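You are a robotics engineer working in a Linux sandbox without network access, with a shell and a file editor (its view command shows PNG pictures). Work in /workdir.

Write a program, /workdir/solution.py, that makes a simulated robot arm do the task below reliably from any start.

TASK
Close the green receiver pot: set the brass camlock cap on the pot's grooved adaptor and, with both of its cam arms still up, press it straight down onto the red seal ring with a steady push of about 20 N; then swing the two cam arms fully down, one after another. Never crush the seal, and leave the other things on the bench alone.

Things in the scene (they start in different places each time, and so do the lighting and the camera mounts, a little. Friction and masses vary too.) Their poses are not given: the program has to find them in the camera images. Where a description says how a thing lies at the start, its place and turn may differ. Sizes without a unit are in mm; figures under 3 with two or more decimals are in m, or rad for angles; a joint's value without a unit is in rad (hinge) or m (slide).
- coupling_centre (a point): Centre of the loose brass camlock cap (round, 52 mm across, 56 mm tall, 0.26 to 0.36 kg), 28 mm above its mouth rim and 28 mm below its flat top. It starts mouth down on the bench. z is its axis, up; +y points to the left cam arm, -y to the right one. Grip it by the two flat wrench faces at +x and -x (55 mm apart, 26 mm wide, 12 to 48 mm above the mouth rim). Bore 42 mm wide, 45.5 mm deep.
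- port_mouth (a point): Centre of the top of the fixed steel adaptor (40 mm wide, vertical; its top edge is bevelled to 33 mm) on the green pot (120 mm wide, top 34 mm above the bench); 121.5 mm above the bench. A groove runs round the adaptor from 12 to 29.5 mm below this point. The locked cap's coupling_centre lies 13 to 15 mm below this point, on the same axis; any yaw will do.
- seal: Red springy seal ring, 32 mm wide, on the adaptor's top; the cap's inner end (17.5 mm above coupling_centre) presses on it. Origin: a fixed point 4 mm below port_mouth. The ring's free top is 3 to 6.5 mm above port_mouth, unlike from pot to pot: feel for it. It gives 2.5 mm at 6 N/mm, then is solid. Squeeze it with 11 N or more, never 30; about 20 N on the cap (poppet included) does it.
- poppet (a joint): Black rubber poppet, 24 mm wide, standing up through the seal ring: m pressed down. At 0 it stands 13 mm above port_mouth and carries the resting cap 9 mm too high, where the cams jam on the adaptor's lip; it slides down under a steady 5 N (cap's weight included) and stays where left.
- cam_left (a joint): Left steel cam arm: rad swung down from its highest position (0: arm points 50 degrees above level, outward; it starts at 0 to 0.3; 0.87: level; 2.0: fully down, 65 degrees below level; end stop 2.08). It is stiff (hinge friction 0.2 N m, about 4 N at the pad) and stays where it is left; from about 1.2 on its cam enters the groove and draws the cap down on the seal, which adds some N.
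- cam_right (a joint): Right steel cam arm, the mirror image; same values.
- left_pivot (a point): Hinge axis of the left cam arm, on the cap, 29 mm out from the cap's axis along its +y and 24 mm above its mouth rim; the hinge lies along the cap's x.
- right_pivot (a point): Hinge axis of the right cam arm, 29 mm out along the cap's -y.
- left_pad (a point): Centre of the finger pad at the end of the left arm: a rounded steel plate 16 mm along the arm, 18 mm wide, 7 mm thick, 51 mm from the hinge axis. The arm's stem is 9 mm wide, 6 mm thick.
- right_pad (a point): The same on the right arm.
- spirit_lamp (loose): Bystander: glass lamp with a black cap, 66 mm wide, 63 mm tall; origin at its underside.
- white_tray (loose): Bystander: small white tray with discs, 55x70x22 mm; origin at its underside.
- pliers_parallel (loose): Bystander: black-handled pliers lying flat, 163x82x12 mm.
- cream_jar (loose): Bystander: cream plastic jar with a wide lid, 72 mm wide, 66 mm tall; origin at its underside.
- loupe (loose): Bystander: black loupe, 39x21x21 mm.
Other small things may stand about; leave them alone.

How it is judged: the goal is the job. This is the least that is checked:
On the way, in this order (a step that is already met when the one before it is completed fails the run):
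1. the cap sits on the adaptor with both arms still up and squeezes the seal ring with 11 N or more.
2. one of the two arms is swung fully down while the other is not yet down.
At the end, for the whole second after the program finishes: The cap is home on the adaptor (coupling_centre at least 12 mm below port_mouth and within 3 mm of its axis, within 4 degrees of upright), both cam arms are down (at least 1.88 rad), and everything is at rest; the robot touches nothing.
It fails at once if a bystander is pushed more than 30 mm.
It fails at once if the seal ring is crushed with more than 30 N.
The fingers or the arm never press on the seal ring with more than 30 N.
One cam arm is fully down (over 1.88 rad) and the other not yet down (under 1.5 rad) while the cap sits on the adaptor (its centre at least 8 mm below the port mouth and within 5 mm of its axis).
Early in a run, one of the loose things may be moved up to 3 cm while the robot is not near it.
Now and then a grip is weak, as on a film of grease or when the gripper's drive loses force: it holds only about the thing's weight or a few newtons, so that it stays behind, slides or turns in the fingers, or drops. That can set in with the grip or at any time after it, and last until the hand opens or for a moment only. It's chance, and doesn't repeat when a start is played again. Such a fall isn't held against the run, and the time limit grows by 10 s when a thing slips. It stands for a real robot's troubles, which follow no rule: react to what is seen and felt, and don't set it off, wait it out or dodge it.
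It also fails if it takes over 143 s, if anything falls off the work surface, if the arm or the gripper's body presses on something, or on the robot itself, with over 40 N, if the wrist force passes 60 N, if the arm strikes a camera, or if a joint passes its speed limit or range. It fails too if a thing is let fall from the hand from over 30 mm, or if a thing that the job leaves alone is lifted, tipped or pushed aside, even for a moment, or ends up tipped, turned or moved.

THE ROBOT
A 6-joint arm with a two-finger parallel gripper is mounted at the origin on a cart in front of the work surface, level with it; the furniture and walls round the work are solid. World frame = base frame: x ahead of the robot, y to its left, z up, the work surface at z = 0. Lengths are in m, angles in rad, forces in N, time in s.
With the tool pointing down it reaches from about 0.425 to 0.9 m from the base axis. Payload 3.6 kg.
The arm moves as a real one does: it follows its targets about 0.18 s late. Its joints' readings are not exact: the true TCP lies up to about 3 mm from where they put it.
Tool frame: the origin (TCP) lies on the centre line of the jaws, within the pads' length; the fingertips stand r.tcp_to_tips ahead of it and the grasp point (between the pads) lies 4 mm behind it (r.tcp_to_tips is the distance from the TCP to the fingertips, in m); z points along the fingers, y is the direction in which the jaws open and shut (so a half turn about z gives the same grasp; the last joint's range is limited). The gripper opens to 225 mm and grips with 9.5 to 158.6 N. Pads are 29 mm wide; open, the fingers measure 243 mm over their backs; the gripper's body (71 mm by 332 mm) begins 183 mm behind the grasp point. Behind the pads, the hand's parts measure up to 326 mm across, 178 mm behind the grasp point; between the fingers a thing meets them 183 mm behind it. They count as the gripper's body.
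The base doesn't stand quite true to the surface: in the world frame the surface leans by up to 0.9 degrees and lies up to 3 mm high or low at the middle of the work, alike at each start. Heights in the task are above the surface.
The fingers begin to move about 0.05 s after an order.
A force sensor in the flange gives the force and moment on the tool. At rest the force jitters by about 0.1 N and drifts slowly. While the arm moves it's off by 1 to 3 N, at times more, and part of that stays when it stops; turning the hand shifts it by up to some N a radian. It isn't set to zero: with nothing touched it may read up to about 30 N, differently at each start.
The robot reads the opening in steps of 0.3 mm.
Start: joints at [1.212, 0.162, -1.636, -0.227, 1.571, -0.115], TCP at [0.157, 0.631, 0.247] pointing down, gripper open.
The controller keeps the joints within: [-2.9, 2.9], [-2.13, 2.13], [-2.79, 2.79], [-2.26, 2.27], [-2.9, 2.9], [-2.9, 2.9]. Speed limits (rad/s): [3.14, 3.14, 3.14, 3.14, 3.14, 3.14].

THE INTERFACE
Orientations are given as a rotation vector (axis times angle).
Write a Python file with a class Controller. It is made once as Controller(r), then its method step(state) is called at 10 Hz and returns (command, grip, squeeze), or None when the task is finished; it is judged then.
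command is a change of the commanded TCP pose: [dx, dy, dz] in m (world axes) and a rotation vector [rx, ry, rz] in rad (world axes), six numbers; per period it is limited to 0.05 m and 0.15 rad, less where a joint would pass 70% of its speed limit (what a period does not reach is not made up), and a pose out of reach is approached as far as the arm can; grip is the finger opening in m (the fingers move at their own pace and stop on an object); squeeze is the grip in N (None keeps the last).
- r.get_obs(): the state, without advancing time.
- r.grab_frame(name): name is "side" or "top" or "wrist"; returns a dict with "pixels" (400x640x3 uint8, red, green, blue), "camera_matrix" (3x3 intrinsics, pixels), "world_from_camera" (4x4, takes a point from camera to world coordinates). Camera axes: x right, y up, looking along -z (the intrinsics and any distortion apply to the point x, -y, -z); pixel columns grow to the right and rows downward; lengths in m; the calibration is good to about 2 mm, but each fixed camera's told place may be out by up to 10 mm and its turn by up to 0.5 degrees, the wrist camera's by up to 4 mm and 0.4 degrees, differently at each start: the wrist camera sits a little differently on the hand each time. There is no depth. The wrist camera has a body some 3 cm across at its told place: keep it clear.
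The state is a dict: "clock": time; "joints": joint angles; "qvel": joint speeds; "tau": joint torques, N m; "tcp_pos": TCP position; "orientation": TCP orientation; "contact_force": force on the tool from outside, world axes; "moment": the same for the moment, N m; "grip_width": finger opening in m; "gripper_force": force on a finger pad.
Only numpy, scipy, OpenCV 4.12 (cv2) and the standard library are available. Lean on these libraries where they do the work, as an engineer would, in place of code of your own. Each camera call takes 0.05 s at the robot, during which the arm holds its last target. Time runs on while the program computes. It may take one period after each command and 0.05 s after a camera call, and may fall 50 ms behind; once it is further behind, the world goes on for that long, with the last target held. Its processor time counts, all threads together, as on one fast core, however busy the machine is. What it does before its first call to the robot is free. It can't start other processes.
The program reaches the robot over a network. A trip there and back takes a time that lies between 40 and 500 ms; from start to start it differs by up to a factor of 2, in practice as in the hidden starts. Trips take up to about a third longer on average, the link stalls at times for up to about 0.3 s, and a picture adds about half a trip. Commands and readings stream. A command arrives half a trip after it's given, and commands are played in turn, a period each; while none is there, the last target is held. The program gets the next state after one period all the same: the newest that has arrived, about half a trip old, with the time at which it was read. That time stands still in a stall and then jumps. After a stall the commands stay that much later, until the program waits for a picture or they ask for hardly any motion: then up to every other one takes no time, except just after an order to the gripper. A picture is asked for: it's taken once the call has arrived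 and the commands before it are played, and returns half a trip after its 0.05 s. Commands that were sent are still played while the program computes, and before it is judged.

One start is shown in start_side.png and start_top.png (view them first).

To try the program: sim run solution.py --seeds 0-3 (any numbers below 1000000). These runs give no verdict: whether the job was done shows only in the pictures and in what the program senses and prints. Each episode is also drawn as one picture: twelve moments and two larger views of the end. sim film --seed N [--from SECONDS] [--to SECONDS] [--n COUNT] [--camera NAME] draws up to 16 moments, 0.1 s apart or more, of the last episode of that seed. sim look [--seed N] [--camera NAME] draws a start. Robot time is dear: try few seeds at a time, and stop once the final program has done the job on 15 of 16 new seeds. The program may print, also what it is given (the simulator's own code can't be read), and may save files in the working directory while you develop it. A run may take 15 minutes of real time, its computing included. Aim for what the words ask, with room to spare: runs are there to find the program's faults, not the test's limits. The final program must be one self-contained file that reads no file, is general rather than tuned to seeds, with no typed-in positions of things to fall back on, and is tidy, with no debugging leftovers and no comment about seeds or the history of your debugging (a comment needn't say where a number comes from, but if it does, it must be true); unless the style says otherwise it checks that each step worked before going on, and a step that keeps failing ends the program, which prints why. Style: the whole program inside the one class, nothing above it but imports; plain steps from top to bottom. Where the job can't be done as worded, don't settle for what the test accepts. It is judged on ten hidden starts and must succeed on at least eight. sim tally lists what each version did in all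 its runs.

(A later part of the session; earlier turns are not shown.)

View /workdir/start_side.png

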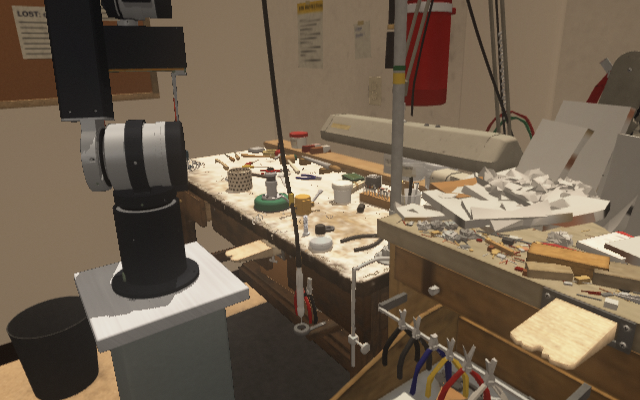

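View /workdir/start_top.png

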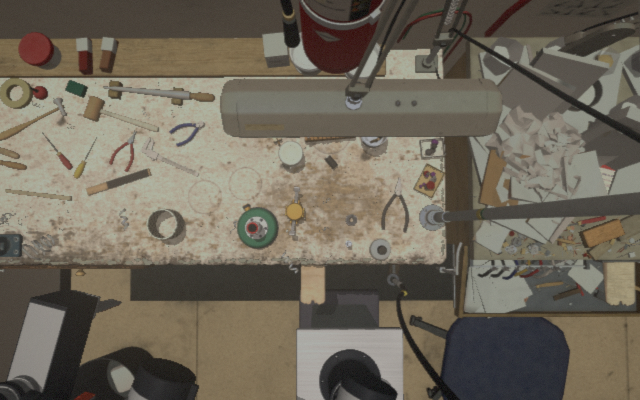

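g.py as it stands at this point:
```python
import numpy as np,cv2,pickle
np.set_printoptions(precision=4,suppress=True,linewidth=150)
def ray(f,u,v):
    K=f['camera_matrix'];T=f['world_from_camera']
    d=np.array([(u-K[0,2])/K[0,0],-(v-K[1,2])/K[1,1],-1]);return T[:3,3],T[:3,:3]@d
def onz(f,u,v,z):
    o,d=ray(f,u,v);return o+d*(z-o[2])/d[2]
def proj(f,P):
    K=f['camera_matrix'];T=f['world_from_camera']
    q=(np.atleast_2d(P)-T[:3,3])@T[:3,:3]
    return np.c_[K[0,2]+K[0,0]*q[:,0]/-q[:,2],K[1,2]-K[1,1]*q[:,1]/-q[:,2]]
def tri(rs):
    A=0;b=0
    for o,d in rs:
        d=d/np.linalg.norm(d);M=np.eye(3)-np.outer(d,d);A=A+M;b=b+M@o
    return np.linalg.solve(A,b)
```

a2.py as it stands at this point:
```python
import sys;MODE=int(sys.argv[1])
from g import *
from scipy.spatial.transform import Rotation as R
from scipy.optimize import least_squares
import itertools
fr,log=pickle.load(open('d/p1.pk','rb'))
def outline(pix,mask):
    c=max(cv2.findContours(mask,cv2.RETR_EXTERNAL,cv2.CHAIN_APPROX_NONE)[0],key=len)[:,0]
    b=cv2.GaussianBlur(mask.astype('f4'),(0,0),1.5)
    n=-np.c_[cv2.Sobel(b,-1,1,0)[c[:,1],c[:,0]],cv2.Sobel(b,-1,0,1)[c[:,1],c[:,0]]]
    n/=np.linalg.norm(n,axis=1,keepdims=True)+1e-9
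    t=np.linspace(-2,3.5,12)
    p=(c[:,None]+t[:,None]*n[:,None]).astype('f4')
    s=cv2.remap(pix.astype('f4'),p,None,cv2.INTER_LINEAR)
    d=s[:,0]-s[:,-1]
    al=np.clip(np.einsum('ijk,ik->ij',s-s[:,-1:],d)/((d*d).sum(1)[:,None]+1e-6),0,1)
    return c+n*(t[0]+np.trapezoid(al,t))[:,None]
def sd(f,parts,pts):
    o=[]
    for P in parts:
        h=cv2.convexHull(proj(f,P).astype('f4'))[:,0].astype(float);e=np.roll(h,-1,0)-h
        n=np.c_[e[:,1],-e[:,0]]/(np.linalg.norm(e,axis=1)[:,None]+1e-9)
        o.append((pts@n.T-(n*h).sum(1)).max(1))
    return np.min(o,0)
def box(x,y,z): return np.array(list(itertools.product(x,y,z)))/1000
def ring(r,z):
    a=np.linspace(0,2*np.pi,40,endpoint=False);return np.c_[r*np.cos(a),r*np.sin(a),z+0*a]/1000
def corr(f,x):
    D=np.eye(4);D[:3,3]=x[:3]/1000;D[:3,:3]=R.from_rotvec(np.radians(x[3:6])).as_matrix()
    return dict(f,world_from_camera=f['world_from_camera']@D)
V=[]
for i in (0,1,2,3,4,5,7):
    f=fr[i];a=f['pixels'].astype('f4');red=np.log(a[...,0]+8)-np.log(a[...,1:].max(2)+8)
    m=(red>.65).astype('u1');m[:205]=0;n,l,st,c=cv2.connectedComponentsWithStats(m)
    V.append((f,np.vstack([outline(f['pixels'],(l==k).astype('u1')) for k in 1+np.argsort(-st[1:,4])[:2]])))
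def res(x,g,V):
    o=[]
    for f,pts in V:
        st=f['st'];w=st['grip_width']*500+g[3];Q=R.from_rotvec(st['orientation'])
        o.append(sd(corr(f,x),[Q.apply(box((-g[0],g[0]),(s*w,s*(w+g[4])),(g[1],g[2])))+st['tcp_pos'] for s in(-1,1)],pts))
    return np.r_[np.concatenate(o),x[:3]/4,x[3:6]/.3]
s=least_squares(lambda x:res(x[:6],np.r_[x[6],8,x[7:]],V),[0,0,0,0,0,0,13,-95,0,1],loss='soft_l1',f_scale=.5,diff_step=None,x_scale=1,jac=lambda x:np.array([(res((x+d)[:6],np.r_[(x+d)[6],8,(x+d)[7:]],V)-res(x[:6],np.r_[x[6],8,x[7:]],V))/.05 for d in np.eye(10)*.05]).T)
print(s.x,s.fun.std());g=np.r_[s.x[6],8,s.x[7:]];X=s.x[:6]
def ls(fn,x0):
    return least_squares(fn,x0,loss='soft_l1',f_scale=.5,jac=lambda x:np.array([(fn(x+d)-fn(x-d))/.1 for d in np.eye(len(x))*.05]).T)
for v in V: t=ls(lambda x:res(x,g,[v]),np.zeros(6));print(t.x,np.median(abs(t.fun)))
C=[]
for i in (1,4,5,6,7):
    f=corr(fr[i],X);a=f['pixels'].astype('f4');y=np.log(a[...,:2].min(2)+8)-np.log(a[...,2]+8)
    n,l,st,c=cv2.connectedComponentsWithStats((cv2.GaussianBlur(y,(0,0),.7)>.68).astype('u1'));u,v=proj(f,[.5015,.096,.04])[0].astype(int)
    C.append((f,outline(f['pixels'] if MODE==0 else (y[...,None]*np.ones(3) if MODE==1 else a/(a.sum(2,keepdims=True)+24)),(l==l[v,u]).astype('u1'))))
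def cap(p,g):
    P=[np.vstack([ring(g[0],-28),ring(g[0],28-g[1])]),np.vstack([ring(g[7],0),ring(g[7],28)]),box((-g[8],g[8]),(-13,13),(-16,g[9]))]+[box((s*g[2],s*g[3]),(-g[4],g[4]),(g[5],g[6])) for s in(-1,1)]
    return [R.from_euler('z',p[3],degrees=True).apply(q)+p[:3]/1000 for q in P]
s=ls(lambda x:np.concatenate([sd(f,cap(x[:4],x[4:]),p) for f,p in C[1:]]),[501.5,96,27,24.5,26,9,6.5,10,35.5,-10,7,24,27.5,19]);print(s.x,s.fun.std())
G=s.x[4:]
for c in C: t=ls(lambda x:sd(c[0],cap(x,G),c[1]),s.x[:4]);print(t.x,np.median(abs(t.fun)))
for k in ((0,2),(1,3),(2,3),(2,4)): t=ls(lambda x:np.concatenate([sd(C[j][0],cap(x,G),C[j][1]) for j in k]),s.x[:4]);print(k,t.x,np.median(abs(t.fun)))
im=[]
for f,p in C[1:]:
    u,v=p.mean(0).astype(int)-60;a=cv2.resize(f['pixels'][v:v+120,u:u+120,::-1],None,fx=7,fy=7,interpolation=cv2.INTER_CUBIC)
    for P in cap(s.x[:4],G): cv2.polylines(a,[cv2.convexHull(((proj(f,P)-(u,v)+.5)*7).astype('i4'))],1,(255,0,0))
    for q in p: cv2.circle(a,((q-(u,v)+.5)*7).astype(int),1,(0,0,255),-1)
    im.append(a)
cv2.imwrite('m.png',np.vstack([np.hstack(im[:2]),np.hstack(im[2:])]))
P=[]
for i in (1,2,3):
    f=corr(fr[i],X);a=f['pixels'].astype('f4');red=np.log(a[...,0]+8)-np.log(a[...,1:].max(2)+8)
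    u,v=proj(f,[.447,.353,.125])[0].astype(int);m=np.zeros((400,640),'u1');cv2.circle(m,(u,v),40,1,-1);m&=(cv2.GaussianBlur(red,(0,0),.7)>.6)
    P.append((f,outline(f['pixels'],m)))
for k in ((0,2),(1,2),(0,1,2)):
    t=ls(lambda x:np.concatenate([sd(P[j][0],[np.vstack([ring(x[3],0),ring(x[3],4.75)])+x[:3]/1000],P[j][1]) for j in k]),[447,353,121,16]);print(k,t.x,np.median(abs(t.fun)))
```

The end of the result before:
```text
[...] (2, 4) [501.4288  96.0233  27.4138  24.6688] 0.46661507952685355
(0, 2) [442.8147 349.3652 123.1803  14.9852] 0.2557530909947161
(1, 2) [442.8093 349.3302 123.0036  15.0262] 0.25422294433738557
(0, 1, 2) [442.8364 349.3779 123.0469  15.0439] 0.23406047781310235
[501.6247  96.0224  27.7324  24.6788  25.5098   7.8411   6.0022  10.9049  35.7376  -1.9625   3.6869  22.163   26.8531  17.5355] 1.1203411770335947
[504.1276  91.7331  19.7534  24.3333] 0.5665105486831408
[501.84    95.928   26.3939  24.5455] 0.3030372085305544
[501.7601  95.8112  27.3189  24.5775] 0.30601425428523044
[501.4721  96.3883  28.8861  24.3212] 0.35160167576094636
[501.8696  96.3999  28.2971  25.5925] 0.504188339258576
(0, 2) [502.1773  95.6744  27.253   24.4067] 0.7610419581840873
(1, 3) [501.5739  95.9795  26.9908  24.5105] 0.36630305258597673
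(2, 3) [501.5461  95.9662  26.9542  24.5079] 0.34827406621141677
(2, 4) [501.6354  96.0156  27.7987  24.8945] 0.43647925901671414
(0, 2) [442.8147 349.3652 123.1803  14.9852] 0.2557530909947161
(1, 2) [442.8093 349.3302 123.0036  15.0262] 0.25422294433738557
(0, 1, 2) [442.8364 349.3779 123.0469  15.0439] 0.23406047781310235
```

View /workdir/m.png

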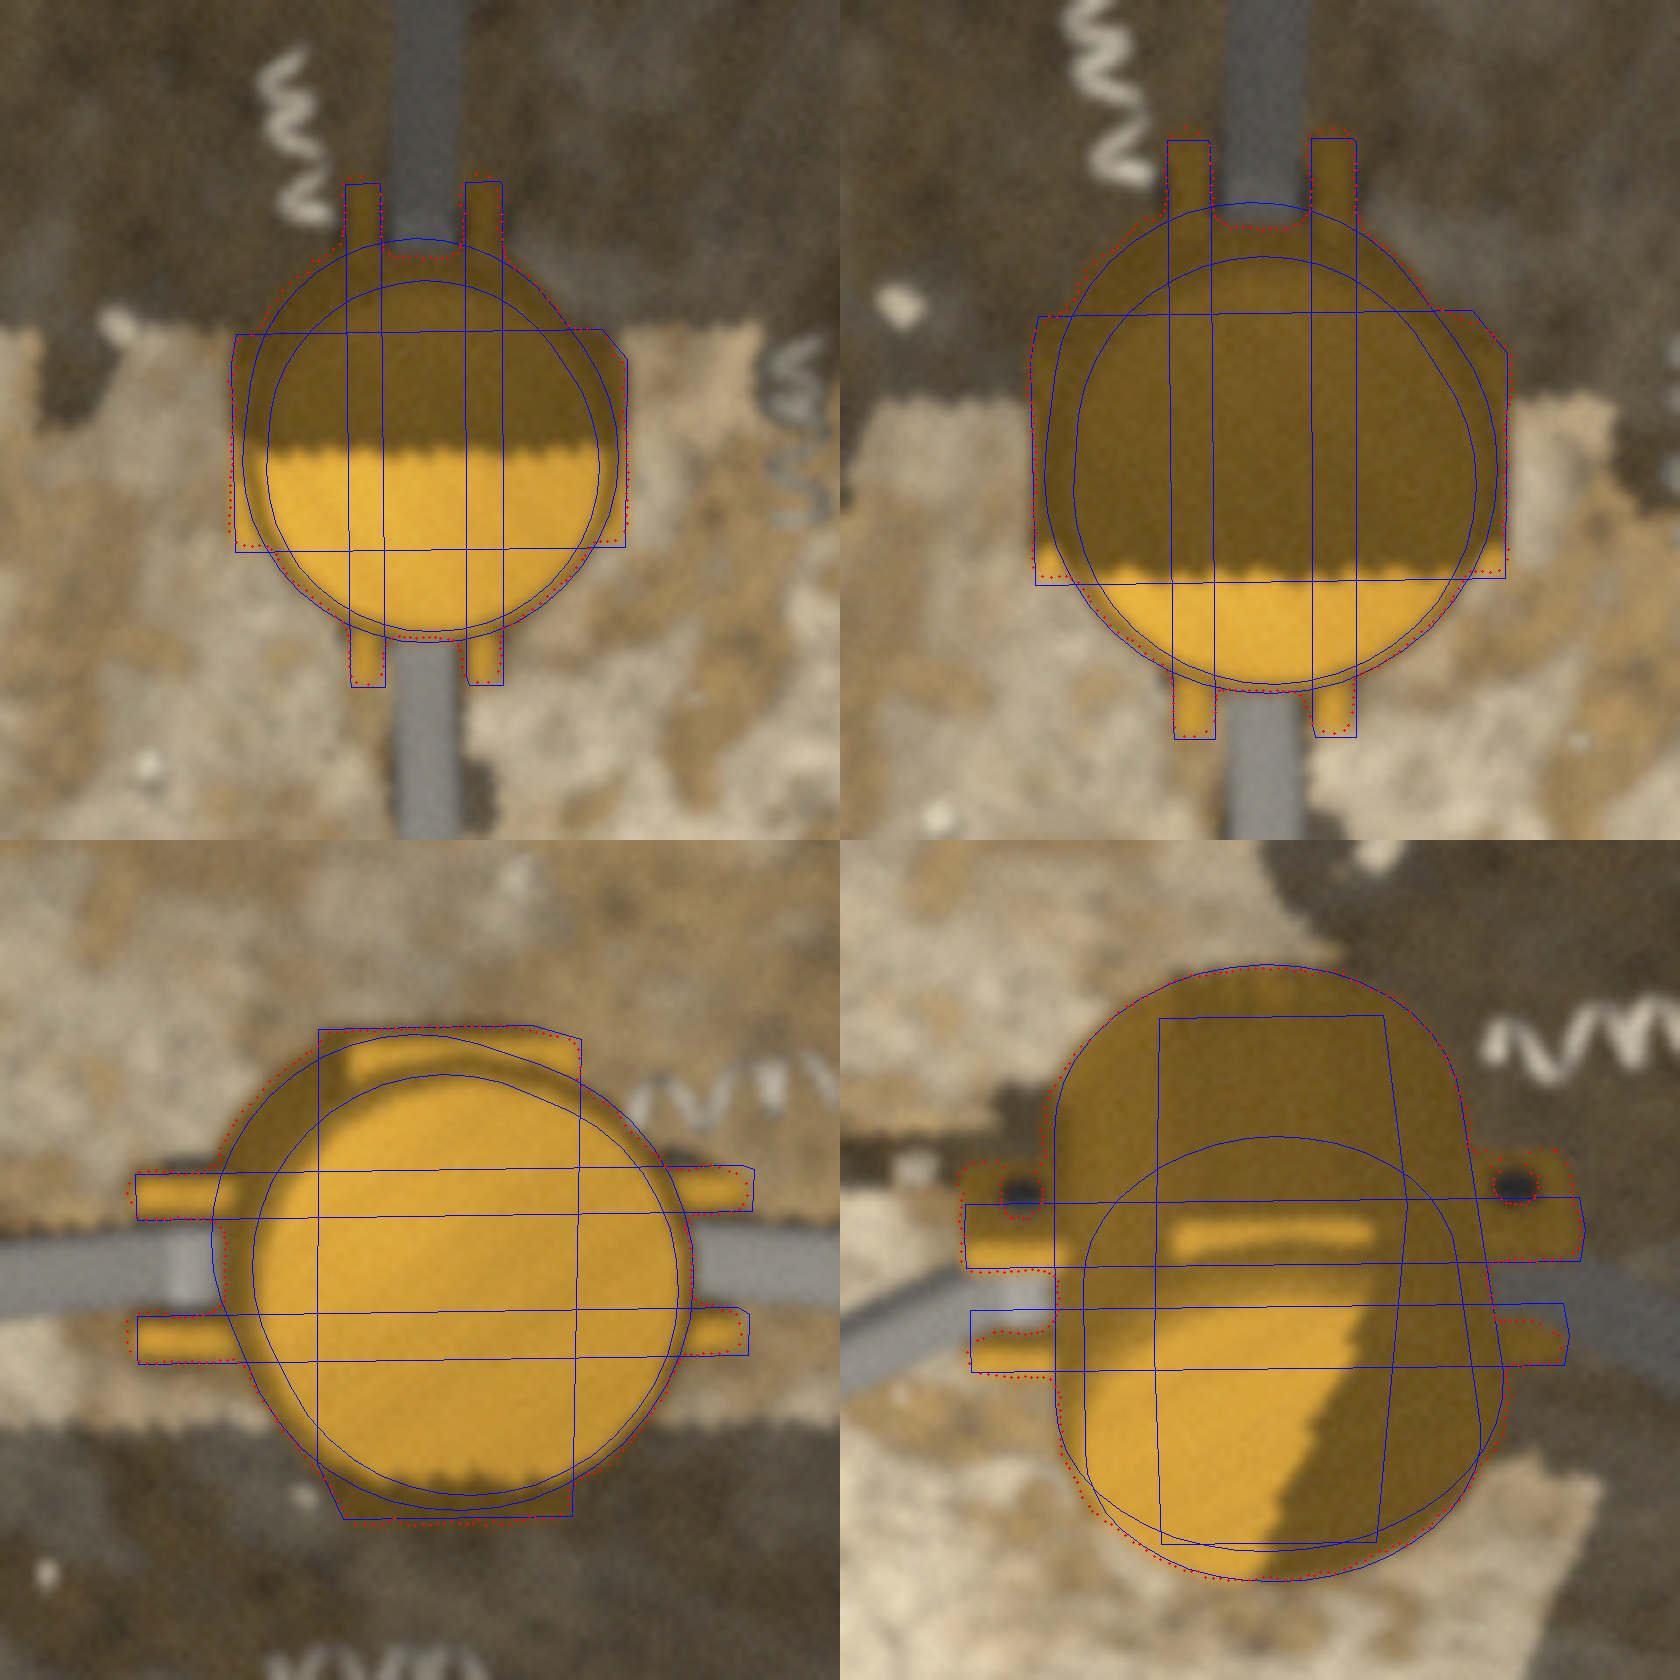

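```bash
cd /workdir; cat > solution.py <<'E'
import itertools

import cv2
import numpy as np
from scipy.optimize import least_squares
from scipy.spatial.transform import Rotation


class Controller:
    """Sets the camlock cap on the pot, presses it home and swings its arms down.

    The job is the generator `job`; every `yield` is one control period.
    A hand pose is (position, yaw, lean): yaw is the heading of the tool's x axis,
    lean its tilt about the jaw axis. A cap pose is (centre, Rotation).
    """

    PORT_HEIGHT = 0.1215   # adaptor top above the bench
    HALF_CAP = 0.028       # cap centre to its rim, and to its top
    ON_POPPET = -0.0045    # cap centre above the port when it rests on the raised poppet
    PRESS_FORCE = 20.0
    SQUEEZE = 20.0
    WIDE = 0.225
    TRAVEL_Z = 0.21        # TCP height that clears the adaptor with the cap on it
    LAMP_LIMIT_X = 0.685   # workcell limit: a fixed bench lamp hangs low beyond this

    class Failed(Exception):
        """A step did not work."""

    def __init__(self, r):
        self.r = r
        self.tips = r.tcp_to_tips
        self.opening, self.squeeze = self.WIDE, self.SQUEEZE
        self.camera_fix = np.eye(4)
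        self.steps = self.job()

    def step(self, state):
        self.state = state
        try:
            return list(next(self.steps)), self.opening, self.squeeze
        except StopIteration:
            return None
        except self.Failed as why:
            print(f"Stopped: {why}")
            return None

    # ------------------------------------------------------------------ the job

    def job(self):
        self.pos = np.array(self.state["tcp_pos"])
        self.turn = Rotation.from_rotvec(self.state["orientation"])
        x_axis = self.turn.apply([1, 0, 0])
        self.yaw, self.lean = np.arctan2(x_axis[1], x_axis[0]), 0.0
        self.park = self.pos.copy()

        # 1. Calibrate the wrist camera on the fingers, and find the pot and the cap.
        self.calibrate_wrist_camera()
        overview = self.picture("top")
        port = yield from self.measure_port(self.spot_pot(overview))
        cap_guess = self.spot_cap(overview)

        # 2. Pick the cap up and set it on the adaptor.
        for _ in range(4):
            try:
                cap = yield from self.measure_loose_cap(cap_guess)
                held = yield from self.pick_up(cap)
                yield from self.set_on_adaptor(held, port)
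                heading = yield from self.check_on_adaptor(port)
                break
            except self.Failed as why:
                self.say(f"{why}; trying again")
                cap_guess = yield from self.find_cap_again()
        else:
            raise self.Failed("could not get the cap onto the adaptor")

        # 3. Press it down onto the seal.
        top_z = yield from self.press(port, heading)

        # 4. Swing the arms down, one after the other.
        pivot_centre = np.r_[port[:2], top_z + 0.0015 - 0.032]
        for side in (1, -1):
            yield from self.swing_arm(pivot_centre, heading, side)

        # 5. Stand clear and check.
        yield from self.check_on_adaptor(port)
        self.say("cap locked")

    # ---------------------------------------------------------------- its steps

    def calibrate_wrist_camera(self):
        """Correct the camera's told pose so that the red finger pads lie where they must."""
        frame = self.picture("wrist")
        count, labels, stats, _ = cv2.connectedComponentsWithStats(self.red_mask(frame))
        if count < 3:
            raise self.Failed("the finger pads are not in the wrist picture")
        largest = 1 + np.argsort(-stats[1:, cv2.CC_STAT_AREA])[:2]
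        points = np.vstack([self.outline(frame["pixels"], labels == k) for k in largest])
        face = self.state["grip_width"] * 500 + 0.2
        pads = [self.turn.apply(self.box((-13.2, 13.2), (s * face, s * (face + 2.5)), (8, -93)))
                + self.state["tcp_pos"] for s in (1, -1)]

        def correction(x):
            fix = np.eye(4)
            fix[:3, :3] = Rotation.from_rotvec(x[3:], degrees=True).as_matrix()
            fix[:3, 3] = x[:3] / 1000
            return fix

        def misfit(x):
            moved = dict(frame, world_from_camera=frame["world_from_camera"] @ correction(x))
            return np.r_[self.outline_error(moved, pads, points), x[:3] / 4, x[3:] / 0.3]

        x, error = self.fit(misfit, np.zeros(6))
        self.say(f"camera correction {x.round(2)}, misfit {error:.2f} px")
        if error > 1.0:
            raise self.Failed("the wrist camera could not be calibrated")
        self.camera_fix = correction(x)

    def measure_port(self, guess):
        """Port mouth, from the red ring in two wrist pictures."""
        frames = yield from self.look_from_two_sides(guess)
        views = []
        for frame in frames:
            ring = self.blob_near(frame, self.red_mask(frame), guess, 0.04)
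            views.append((frame, self.outline(frame["pixels"], ring)))

        def misfit(x):
            ring = [self.lathe((x[3], 0), (x[3], 4.75)) + guess + x[:3] / 1000]
            return np.concatenate([self.outline_error(f, ring, p) for f, p in views])

        seen = self.on_level(views[0][0], views[0][1].mean(axis=0), guess[2])
        x, error = self.fit(misfit, np.r_[1000 * (seen - guess), 16])
        port = guess + x[:3] / 1000
        self.say(f"port at {port.round(4)}, ring radius {x[3]:.1f} mm, misfit {error:.2f} px")
        if error > 1.0 or abs(x[2]) > 15 or abs(x[3] - 16) > 2.5:
            raise self.Failed("the seal ring was not recognised")
        return port

    def measure_loose_cap(self, guess):
        frames = yield from self.look_from_two_sides(guess)
        centre, turn = self.fit_cap(frames, guess)
        if abs(centre[2] - self.HALF_CAP) > 0.015 or self.tilt(turn) > 8:
            raise self.Failed("the cap is not standing on the bench")
        return centre, turn

    def choose_grip(self, centre, turn):
        """(yaw, lean, fingertip height above the cap's centre) of a grip that clears the lamp.

        The wrench faces are taken whenever the hand's long body fits; otherwise the
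        round shoulder above the cam arms.
        """
        hand = np.vstack([self.box((-36, 36), (-166, 166), (-182, -310)),
                          self.box((60, 100), (-25, 25), (-265, -305))])
        options = []
        for skew, lean, half in itertools.product(
                (0, 8, -8, 90, 80, 100, 70, 110, 60, 120), (0, 8, -8, 15, -15), (0, 180)):
            on_faces = abs(skew) < 45
            yaw = self.reachable_yaw(self.heading(turn) + np.radians(skew + half), centre)
            if yaw is None:
                continue
            reach = centre[0] + self.hand(yaw, np.radians(lean)).apply(hand)[:, 0].max()
            cost = (abs(skew) if on_faces else 50 + abs(skew - 90) / 2) + abs(lean) + abs(yaw)
            options.append((max(reach - self.LAMP_LIMIT_X, 0), cost,
                            yaw, np.radians(lean), -0.002 if on_faces else 0.015))
        overlap, _, yaw, lean, tip_height = min(options)
        if overlap > 0.015:
            raise self.Failed("the cap stands too close to the lamp to be gripped")
        return yaw, lean, tip_height

    def pick_up(self, cap):
        """Grip the cap and lift it a little. Returns its pose in the tool frame."""
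        centre, turn = cap
        yaw, lean, tip_height = self.choose_grip(centre, turn)
        on_faces = tip_height < 0
        self.say(f"gripping the {'wrench faces' if on_faces else 'shoulder'}, "
                 f"yaw {np.degrees(yaw):.0f}, lean {np.degrees(lean):.0f}")
        to_tcp = [0, 0, tip_height] - self.hand(yaw, lean).apply([0, 0, self.tips])

        self.opening = 0.08
        yield from self.move(self.pos, yaw, lean)
        yield from self.move(np.r_[(centre + to_tcp)[:2], 0.11])
        yield from self.settle()
        centre, turn = self.fit_cap([self.picture("wrist")], centre, turn, (20, 20, 0.2))
        self.opening = 0.075 if on_faces else 0.061
        sag = self.sag()
        yield from self.move(np.r_[(centre + to_tcp - sag)[:2], 0.085])
        yield from self.tare()
        if not (yield from self.guarded_move(centre + to_tcp - sag, 0.04, 12)):
            raise self.Failed("the fingers met something on the way down to the cap")

        self.opening = 0.04
        yield from self.wait_for_fingers()
        self.say(f"closed to {self.state['grip_width']:.4f} with {self.state['gripper_force']:.1f} N")
        self.check_holding()
        held = self.to_tool(centre, turn)
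        grasp = self.pos.copy()
        yield from self.move(grasp + [0, 0, 0.02], speed=0.06)
        try:
            return (yield from self.check_in_hand(held))
        except self.Failed:
            yield from self.guarded_move(grasp, 0.02, 10)
            raise

    def check_in_hand(self, held):
        """Look at the cap between the fingers. Returns its pose in the tool frame."""
        yield from self.settle()
        self.check_holding()
        expected, turn = self.from_tool(held)
        centre, turn = self.fit_cap([self.picture("wrist")], expected, turn, (10, 10, 2))
        self.say(f"in hand: shifted {(1000 * (centre - expected)).round(1)} mm, tilt {self.tilt(turn):.1f}")
        if centre[2] < expected[2] - 0.008 or self.tilt(turn) > 8:
            raise self.Failed("the cap has slipped in the fingers")
        return self.to_tool(centre, turn)

    def set_on_adaptor(self, held, port):
        """Carry the cap over, arms along y, lower it onto the poppet and let go."""
        centre, turn = self.from_tool(held)
        spin = np.pi / 2 - self.heading(turn)
        yaws = [self.reachable_yaw(self.yaw + spin + half, port) for half in (0, np.pi)]
        yaw = min((y for y in yaws if y is not None), key=lambda y: abs(y - self.yaw))
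        above = port + [0, 0, self.HALF_CAP + 0.028]
        goal = above - self.hand(yaw, self.lean).apply(held[0])
        yield from self.move(np.r_[self.pos[:2], goal[2]], watch=self.check_holding)
        if self.pos[0] > self.LAMP_LIMIT_X - 0.13:
            yield from self.move([self.LAMP_LIMIT_X - 0.14, goal[1], goal[2]], watch=self.check_holding)
        yield from self.move(goal, yaw, watch=self.check_holding)

        held = yield from self.check_in_hand(held)
        centre, turn = self.from_tool(held)
        offset = port + [0, 0, self.HALF_CAP + 0.008] - centre
        yield from self.move(self.pos + offset * [1, 1, 0])
        yield from self.move(self.pos + offset * [0, 0, 1], speed=0.04)
        yield from self.tare()

        bottom = self.pos[2] + self.ON_POPPET - self.HALF_CAP - 0.008
        while self.pos[2] > bottom:
            force = self.force()
            if force[2] > 10:
                break
            side = force[:2] - np.clip(force[:2], -2, 2)
            yield self.go(self.pos + np.r_[np.clip(side * 1e-5, -1e-4, 1e-4), -0.0012])
        yield from self.settle()
        short = self.state["tcp_pos"][2] - bottom
        self.say(f"lowered to {1000 * short:.1f} mm above the poppet, force {self.force().round(1)}")
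        self.opening = self.state["grip_width"] + 0.008
        yield from self.wait_for_fingers()
        yield from self.move(np.r_[self.pos[:2], self.TRAVEL_Z], speed=0.1)

    def check_on_adaptor(self, port):
        """Look at the cap on the pot. Returns the heading of its arms."""
        self.opening = 0.1
        yaws = [self.reachable_yaw(y, port) for y in (0, np.pi)]
        yaw = min((y for y in yaws if y is not None), key=lambda y: abs(y - self.yaw))
        yield from self.move(np.r_[port[:2], self.TRAVEL_Z], yaw, 0.0)
        yield from self.settle()
        centre, turn = self.fit_cap([self.picture("wrist")], port + [0, 0, self.ON_POPPET])
        self.say(f"cap {(1000 * (centre - port)).round(1)} mm from the port, tilt {self.tilt(turn):.1f}")
        if np.linalg.norm((centre - port)[:2]) > 0.005 or centre[2] > port[2] + 0.012:
            raise self.Failed("the cap is not on the adaptor")
        return self.heading(turn) % np.pi

    def find_cap_again(self):
        self.opening = max(self.state["grip_width"] + 0.008, 0.061)
        yield from self.wait_for_fingers()
        yield from self.move(np.r_[self.pos[:2], self.TRAVEL_Z])
        self.opening = self.WIDE
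        yield from self.move(np.r_[0.45, self.pos[1], self.TRAVEL_Z])
        yield from self.move(self.park, 0.0, 0.0)
        yield from self.settle()
        return self.spot_cap(self.picture("top"))

    def press(self, port, heading):
        """Push on the cap's flat top with the closed fingertips. Returns the top's height."""
        self.opening = 0.0
        yield from self.wait_for_fingers()
        yield from self.move(port + [0, 0, self.ON_POPPET + self.HALF_CAP + self.tips + 0.004], speed=0.08)
        yield from self.tare()
        sag = self.sag()[2]
        steady = 0
        while steady < 15:
            push = self.force()[2]
            z = self.state["tcp_pos"][2] - sag
            if z < port[2] + self.tips + 0.004:
                raise self.Failed("the seal was not felt")
            if push < 6:
                down = np.clip(self.pos[2] - (z - 0.0015), 0, 0.0004)
            else:
                down = np.clip((self.PRESS_FORCE - push) * 4e-6, -2e-4, 1e-4)
            steady = steady + 1 if abs(push - self.PRESS_FORCE) < 1.5 else 0
            yield self.go(self.pos - [0, 0, down])
        top_z = self.state["tcp_pos"][2] - self.tips
        self.say(f"pressed with {push:.1f} N, cap top {1000 * (top_z - port[2]):.1f} mm above the port")
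        yield from self.move(self.pos + [0, 0, 0.03], speed=0.05)
        return top_z

    def swing_arm(self, pivot_centre, heading, side):
        """Lead one arm's pad down its arc with the closed fingertips until it meets its stop."""
        outward = side * np.array([np.cos(heading), np.sin(heading), 0])
        yaw = self.yaw + (heading - np.pi / 2 - self.yaw + np.pi / 2) % np.pi - np.pi / 2
        sag = self.sag()

        def tcp_for(angle):
            rise = np.radians(50) - angle
            along = np.array([np.cos(rise), np.sin(rise)])
            if rise > 0:   # the flat fingertip rides on the end of the pad
                out, up = 55.5 * along + [2, 3.5]
            else:          # its inner edge bears on the pad's face
                out, up = 48.5 * along + 3.5 * np.array([-along[1], along[0]]) + [9, 0]
            return pivot_centre + outward * (29 + out) / 1000 + [0, 0, up / 1000 + self.tips] - sag

        start = tcp_for(0) + [0, 0, 0.006]
        clear_z = start[2] + 0.01
        yield from self.move(np.r_[start[:2], clear_z], yaw)
        yield from self.move(start, speed=0.06)
        yield from self.tare()
        yield from self.move(tcp_for(0), speed=0.03)
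        angle = 0.0
        while angle < 2.15 and np.linalg.norm(self.force()) < 18:
            angle += 0.04 if angle < 1.8 else 0.01
            yield self.go(tcp_for(angle))
        yield from self.settle()
        self.say(f"arm swung to {angle:.2f} rad, force {self.force().round(1)}")
        yield from self.move(self.pos + outward * 0.005 + [0, 0, 0.008], speed=0.04)
        yield from self.move(np.r_[self.pos[:2], clear_z], speed=0.15)

    # ------------------------------------------------------------------- motion

    @staticmethod
    def hand(yaw, lean):
        return Rotation.from_euler("ZXY", [yaw, np.pi, lean])

    @staticmethod
    def reachable_yaw(yaw, place):
        """The yaw, wrapped into the last joint's range at that place; None if outside it."""
        base = np.arctan2(place[1], place[0]) - 0.14
        relative = (yaw - base + np.pi) % (2 * np.pi) - np.pi
        return base + relative if abs(relative) < 2.6 else None

    def go(self, pos, yaw=None, lean=None):
        """The command that takes the commanded pose to the given one."""
        self.yaw = self.yaw if yaw is None else yaw
        self.lean = self.lean if lean is None else lean
        pos, turn = np.array(pos, float), self.hand(self.yaw, self.lean)
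        command = np.r_[pos - self.pos, (turn * self.turn.inv()).as_rotvec()]
        self.pos, self.turn = pos, turn
        return command

    def move(self, pos, yaw=None, lean=None, speed=0.25, watch=None):
        """Smooth straight move; `speed` is the peak speed and `watch` is called every period."""
        start = np.r_[self.pos, self.yaw, self.lean]
        change = np.r_[pos, self.yaw if yaw is None else yaw, self.lean if lean is None else lean] - start
        seconds = 1.5 * max(np.linalg.norm(change[:3]) / speed, np.linalg.norm(change[3:]) / 1.2)
        for t in np.linspace(0, 1, int(10 * seconds) + 3)[1:]:
            pose = start + change * t * t * (3 - 2 * t)
            yield self.go(pose[:3], pose[3], pose[4])
            if watch:
                watch()

    def guarded_move(self, pos, speed, limit):
        """Straight move that stops and returns False if the force passes `limit`."""
        for _ in itertools.chain(map(lambda c: c, ()), ()):
            pass
        for command in itertools.chain(self.move(pos, speed=speed), self.settle()):
            yield command
            if np.linalg.norm(self.force()) > limit:
                yield self.go(self.state["tcp_pos"] + [0, 0, 0.003])
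                return False
        return True

    def settle(self):
        """Wait until the readings show the arm at rest on its commanded pose."""
        calm, last = 0, self.state
        for _ in range(25):
            yield np.zeros(6)
            now = self.state
            if now["clock"] > last["clock"]:
                twist = (Rotation.from_rotvec(now["orientation"]) * self.turn.inv()).magnitude()
                near = np.linalg.norm(now["tcp_pos"] - self.pos) < 0.002 and twist < 0.01
                still = np.linalg.norm(now["tcp_pos"] - last["tcp_pos"]) < 0.0002
                calm = calm + 1 if near and still else 0
                last = now
            if calm >= 2:
                return

    def sag(self):
        """How far the resting arm stands off its commanded position."""
        return np.clip(self.state["tcp_pos"] - self.pos, -0.001, 0.001)

    def tare(self):
        yield from self.settle()
        readings = []
        for _ in range(3):
            readings.append(self.state["contact_force"])
            yield np.zeros(6)
        self.force_zero = np.mean(readings, axis=0)

    def force(self):
        return self.state["contact_force"] - self.force_zero

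    def wait_for_fingers(self):
        """Wait until the fingers have reached their order or have stopped on something."""
        calm, last = 0, self.state
        for _ in range(30):
            yield np.zeros(6)
            now = self.state
            if abs(now["grip_width"] - self.opening) < 0.0015:
                return
            if now["clock"] > last["clock"]:
                blocked = now["gripper_force"] > 1 and now["grip_width"] > self.opening
                calm = calm + 1 if blocked and abs(now["grip_width"] - last["grip_width"]) < 0.0004 else 0
                last = now
            if calm >= 3:
                return

    def check_holding(self):
        if not 0.046 < self.state["grip_width"] < 0.062:
            raise self.Failed("the cap is not in the fingers")

    def to_tool(self, centre, turn):
        back = Rotation.from_rotvec(self.state["orientation"]).inv()
        return back.apply(centre - self.state["tcp_pos"]), back * turn

    def from_tool(self, held):
        tool = Rotation.from_rotvec(self.state["orientation"])
        return self.state["tcp_pos"] + tool.apply(held[0]), tool * held[1]

    def say(self, text):
        print(f"{self.state['clock']:6.1f} s  {text}")

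    # ------------------------------------------------------------------- vision

    def picture(self, name):
        frame = dict(self.r.grab_frame(name))
        if name == "wrist":
            frame["world_from_camera"] = frame["world_from_camera"] @ self.camera_fix
        return frame

    def look_from_two_sides(self, place):
        """Two wrist pictures of a place, 10 cm apart, from where the hand is free to turn."""
        self.opening = self.WIDE
        x = np.clip(place[0] - 0.05, 0.45, self.LAMP_LIMIT_X - 0.14)
        frames = []
        for side in (0.05, -0.05):
            yield from self.move([x, place[1] + side, self.TRAVEL_Z - 0.03], 0.0, 0.0)
            yield from self.settle()
            frames.append(self.picture("wrist"))
        return frames

    @staticmethod
    def log_colours(frame):
        """Log of red, green and blue: their differences do not change in shadow."""
        smooth = cv2.GaussianBlur(frame["pixels"].astype(np.float32), (0, 0), 0.7)
        return cv2.split(np.log(smooth + 8))

    def red_mask(self, frame):
        red, green, blue = self.log_colours(frame)
        return (red - np.maximum(green, blue) > 0.6).astype(np.uint8)

    def yellowness(self, frame):
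        red, green, blue = self.log_colours(frame)
        return np.where(red - green < 0.55, np.minimum(red, green) - blue, 0)

    def work_area(self, frame):
        """Mask of the pixels that show the reachable part of the bench."""
        rows, columns = np.indices(frame["pixels"].shape[:2])
        x, y, _ = np.moveaxis(self.on_level(frame, np.dstack([columns, rows]), 0.04), -1, 0)
        return (x > 0.36) & (x < self.LAMP_LIMIT_X + 0.02) & (np.hypot(x, y) < 0.85)

    def spot_pot(self, frame):
        """Rough port position: above the largest green thing."""
        red, green, blue = self.log_colours(frame)
        mask = (green - red > 0.2) & (green > blue) & self.work_area(frame)
        contours = cv2.findContours(mask.astype(np.uint8), cv2.RETR_EXTERNAL, cv2.CHAIN_APPROX_NONE)[0]
        if not contours:
            raise self.Failed("the green pot is not in the top picture")
        middle, _ = cv2.minEnclosingCircle(max(contours, key=cv2.contourArea))
        return np.r_[self.on_level(frame, middle, 0.025)[:2], self.PORT_HEIGHT]

    def spot_cap(self, frame):
        """Rough cap centre: the cap-sized disc that is most yellow against its surroundings."""
        yellow = self.yellowness(frame)
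        disc = cv2.getStructuringElement(cv2.MORPH_ELLIPSE, (13, 13))
        score = (cv2.erode(yellow, disc) - cv2.medianBlur(
            np.uint8(np.clip(yellow * 100, 0, 255)), 41) / 100) * self.work_area(frame)
        _, best, _, pixel = cv2.minMaxLoc(cv2.GaussianBlur(score, (0, 0), 1))
        if best < 0.15:
            raise self.Failed("the brass cap is not in the top picture")
        return np.r_[self.on_level(frame, pixel, 0.045)[:2], self.HALF_CAP]

    def cap_outline(self, frame, guess):
        """Outline of the brass nearest the guess, cut halfway between brass and bench colour."""
        yellow = self.yellowness(frame)
        near = np.zeros(yellow.shape, np.uint8)
        cv2.circle(near, self.project(frame, guess)[0].astype(int).tolist(), 90, 1, -1)
        if not near.any():
            raise self.Failed("the cap is out of the wrist camera's view")
        brass = cv2.erode(yellow, np.ones((15, 15), np.uint8))[near > 0].max()
        bench = np.percentile(yellow[150:300], 60)
        blob = self.blob_near(frame, np.uint8(yellow > 0.6 * brass + 0.4 * bench), guess, 0.06)
        colour = frame["pixels"].astype(np.float32)
        return self.outline(colour / (colour.sum(axis=2, keepdims=True) + 24), blob)

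    def fit_cap(self, frames, guess, turn=None, doubt=(50, 50, 20)):
        """Cap pose that explains its outline in the frames.

        `doubt` is how far the guess may be out: mm sideways, mm in height, degrees of tilt.
        """
        parts = [self.lathe((26, -28), (26, 22), (22.5, 28)),
                 self.box((-27.3, 27.3), (-13, 13), (-16, 18)),
                 self.box((6.2, 10.7), (-36, 36), (-11, 3)),
                 self.box((-6.2, -10.7), (-36, 36), (-11, 3))]
        views = [(frame, self.cap_outline(frame, guess)) for frame in frames]
        base = Rotation.identity() if turn is None else turn
        sideways, height, tilt = doubt

        def pose(x):
            lean = Rotation.from_rotvec([x[4], x[5], 0], degrees=True)
            return guess + x[:3] / 1000, lean * Rotation.from_euler("z", x[3], degrees=True) * base

        def misfit(x):
            centre, rotation = pose(x)
            placed = [part @ rotation.as_matrix().T + centre for part in parts]
            errors = [self.outline_error(f, placed, p) for f, p in views]
            return np.concatenate(errors + [x[:2] / sideways, x[2:3] / height, x[4:] / tilt])

        frame, points = views[0]
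        seen = self.on_level(frame, (points.min(axis=0) + points.max(axis=0)) / 2, guess[2])
        spins = range(0, 180, 6) if turn is None else range(-12, 13, 6)
        starts = [np.r_[1000 * (seen - guess), spin, 0, 0] for spin in spins]
        x, error = self.fit(misfit, min(starts, key=lambda s: np.abs(misfit(s)).sum()))
        centre, rotation = pose(x)
        self.say(f"cap at {centre.round(4)}, heading {np.degrees(self.heading(rotation)):.1f}, "
                 f"tilt {self.tilt(rotation):.1f}, misfit {error:.2f} px")
        if error > 1.0:
            raise self.Failed("the cap was not recognised")
        return centre, rotation

    @staticmethod
    def heading(turn):
        """Direction of the cap's arms."""
        x, y, _ = turn.apply([0, 1, 0])
        return np.arctan2(y, x)

    @staticmethod
    def tilt(turn):
        return np.degrees(np.arccos(min(turn.apply([0, 0, 1])[2], 1)))

    def blob_near(self, frame, mask, place, radius):
        """The largest blob of the mask whose middle is within `radius` of a place."""
        _, labels, stats, middles = cv2.connectedComponentsWithStats(mask)
        near = np.linalg.norm(self.on_level(frame, middles, place[2]) - place, axis=1) < radius
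        areas = stats[:, cv2.CC_STAT_AREA] * near
        areas[0] = 0
        if areas.max() < 100:
            raise self.Failed("the wrist camera does not see what should be there")
        return labels == areas.argmax()

    @staticmethod
    def outline(image, blob):
        """Outer edge of a blob, refined to where the image is half inside, half outside colour."""
        blob = blob.astype(np.uint8)
        edge = max(cv2.findContours(blob, cv2.RETR_EXTERNAL, cv2.CHAIN_APPROX_NONE)[0], key=len)[:, 0]
        soft = cv2.GaussianBlur(blob.astype(np.float32), (0, 0), 1.5)
        normals = -np.dstack([cv2.Sobel(soft, -1, 1, 0), cv2.Sobel(soft, -1, 0, 1)])[edge[:, 1], edge[:, 0]]
        normals /= np.linalg.norm(normals, axis=1, keepdims=True) + 1e-9
        along = np.linspace(-2, 3.5, 12)
        where = (edge[:, None] + along[:, None] * normals[:, None]).astype(np.float32)
        profile = cv2.remap(image.astype(np.float32), where, None, cv2.INTER_LINEAR)
        profile -= profile[:, -1:]
        inside = np.einsum("ijk,ik->ij", profile, profile[:, 0])
        inside = np.clip(inside / (inside[:, :1] + 1e-9), 0, 1)
        return edge + normals * (along[0] + np.trapezoid(inside, along))[:, None]

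    def outline_error(self, frame, parts, points):
        """Signed pixel distance of points from the silhouette of a union of convex parts."""
        distances = []
        for part in parts:
            hull = cv2.convexHull(self.project(frame, part).astype(np.float32))[:, 0].astype(float)
            edges = np.roll(hull, -1, axis=0) - hull
            normals = edges[:, ::-1] * [1, -1] / (np.linalg.norm(edges, axis=1, keepdims=True) + 1e-9)
            distances.append((points @ normals.T - (normals * hull).sum(axis=1)).max(axis=1))
        return np.min(distances, axis=0)

    @staticmethod
    def fit(misfit, start):
        """Robust least squares in mm and degrees. Returns the solution and its median misfit."""
        def jacobian(x):
            here = misfit(x)
            return np.array([(misfit(x + d) - here) / 0.02 for d in 0.02 * np.eye(len(x))]).T

        result = least_squares(misfit, start, jacobian, loss="soft_l1", f_scale=0.5, ftol=1e-4, max_nfev=40)
        return result.x, np.median(np.abs(result.fun))

    @staticmethod
    def box(xs, ys, zs):
        """Corners in m of a box given in mm."""
        return np.array(list(itertools.product(xs, ys, zs))) / 1000

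    @staticmethod
    def lathe(*profile):
        """Points in m on a round body given as (radius, height) pairs in mm."""
        a = np.linspace(0, 2 * np.pi, 36, endpoint=False)
        return np.vstack([np.c_[r * np.cos(a), r * np.sin(a), np.full(36, z)] for r, z in profile]) / 1000

    @staticmethod
    def project(frame, points):
        pose = frame["world_from_camera"]
        seen = ((np.atleast_2d(points) - pose[:3, 3]) @ pose[:3, :3] * [1, -1, -1]) @ frame["camera_matrix"].T
        return seen[:, :2] / seen[:, 2:]

    @staticmethod
    def on_level(frame, pixels, z):
        """Where the rays through the pixels meet the level plane at height z."""
        pose, pixels = frame["world_from_camera"], np.asarray(pixels, float)
        flat = np.concatenate([pixels, np.ones_like(pixels[..., :1])], axis=-1)
        rays = (flat @ np.linalg.inv(frame["camera_matrix"]).T * [1, -1, -1]) @ pose[:3, :3].T
        return pose[:3, 3] + rays * (z - pose[2, 3]) / rays[..., 2:]
E
python3 - <<'E'
s=open('/workdir/solution.py').read()
s=s.replace("""        for _ in itertools.chain(map(lambda c: c, ()), ()):
            pass
""","")
open('/workdir/solution.py','w').write(s)
E
cat > dbg_tail.py <<'E'

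import pickle as _pk, time as _tm, os as _os
_Base = Controller
class Controller(_Base):
    def __init__(s, r):
        super().__init__(r); s._log=[]; s._fr=[]; s._said=[]
    def picture(s, name):
        f=super().picture(name); f['st']=s.state; f['name']=name; s._fr.append(f); s._dump(); return f
    def say(s,t):
        super().say(t); s._said.append((s.state['clock'],t))
    def _dump(s,end=False):
        if end:
            tag='%.3f'%s._log[0][0]['contact_force'][0]
            _pk.dump((s._fr,s._log,s._said),open('d/run_%s.pk'%tag,'wb')); print('dump',tag)
    def step(s, st):
        try: o=super().step(st)
        except Exception:
            import traceback; print(traceback.format_exc()); o=None
        g=s.steps; names=[]
        while g is not None and hasattr(g,'gi_code'): names.append(g.gi_code.co_name); g=g.gi_yieldfrom
        s._log.append((st,s.pos.copy(),getattr(s,'force_zero',np.zeros(3)),'/'.join(names[1:]),s.opening))
        if o is None or (st['clock']>141 and not hasattr(s,'_d')): s._d=1; s._dump(True)
        return o
E
cat > dr.sh <<'E'
cat solution.py dbg_tail.py > dbg.py; sim run dbg.py --seeds $1
E
cat > t_top.py <<'E'
from g import *
from solution import Controller
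class Rr: tcp_to_tips=.008
c=Controller(Rr());t=pickle.load(open('d/p0_top.pk','rb'))
import glob
for i in list(range(1,7))+list(range(9,25)):
    f=dict(t,pixels=cv2.imread(f'pics/look_{i}.png')[...,::-1].copy())
    p=c.spot_pot(f);q=c.spot_cap(f);y=c.yellowness(f)
    sc=(cv2.erode(y,cv2.getStructuringElement(2,(13,13)))-cv2.medianBlur(np.uint8(np.clip(y*100,0,255)),41)/100)*c.work_area(f);sc=cv2.GaussianBlur(sc,(0,0),1);b=sc.max()
    cv2.circle(sc,c.project(f,q)[0].astype(int).tolist(),20,0,-1)
    print(i-1 if i<7 else i-3,p[:2],q[:2],round(b,2),round(sc.max(),2))
E
python3 t_top.py
```

```text
0 [0.4501 0.353 ] [0.5038 0.1152] 0.32 0.21
1 [0.5586 0.3378] [0.5792 0.0891] 0.27 0.2
2 [0.4766 0.3241] [0.5879 0.1151] 0.33 0.2
3 [0.6114 0.2668] [0.5356 0.0804] 0.29 0.2
4 [0.4604 0.3527] [0.6199 0.0629] 0.38 0.27
5 [0.571  0.3121] [0.4663 0.1613] 0.34 0.26
6 [0.4776 0.3359] [0.5735 0.179 ] 0.3 0.21
7 [0.4727 0.4278] [0.5387 0.292 ] 0.42 0.2
8 [0.4741 0.3357] [0.501  0.1556] 0.34 0.26
9 [0.5242 0.3749] [0.5995 0.0832] 0.35 0.22
10 [0.5847 0.2983] [0.617  0.0919] 0.31 0.19
11 [0.4695 0.4386] [0.4721 0.2654] 0.37 0.21
12 [0.6028 0.2788] [0.6054 0.0745] 0.34 0.2
13 [0.4693 0.3866] [0.4981 0.199 ] 0.33 0.19
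14 [0.4632 0.4078] [0.6404 0.089 ] 0.36 0.21
15 [0.5829 0.3559] [0.5471 0.0052] 0.26 0.24
16 [0.4941 0.4347] [0.5878 0.0282] 0.34 0.24
17 [0.5963 0.3056] [0.5183 0.1614] 0.27 0.18
18 [0.4791 0.4582] [0.6491 0.0512] 0.32 0.2
19 [0.5807 0.3703] [0.4808 0.1296] 0.3 0.21
20 [0.5019 0.3039] [0.5067 0.1585] 0.3 0.16
21 [0.4922 0.357 ] [0.5589 0.1528] 0.28 0.2
```

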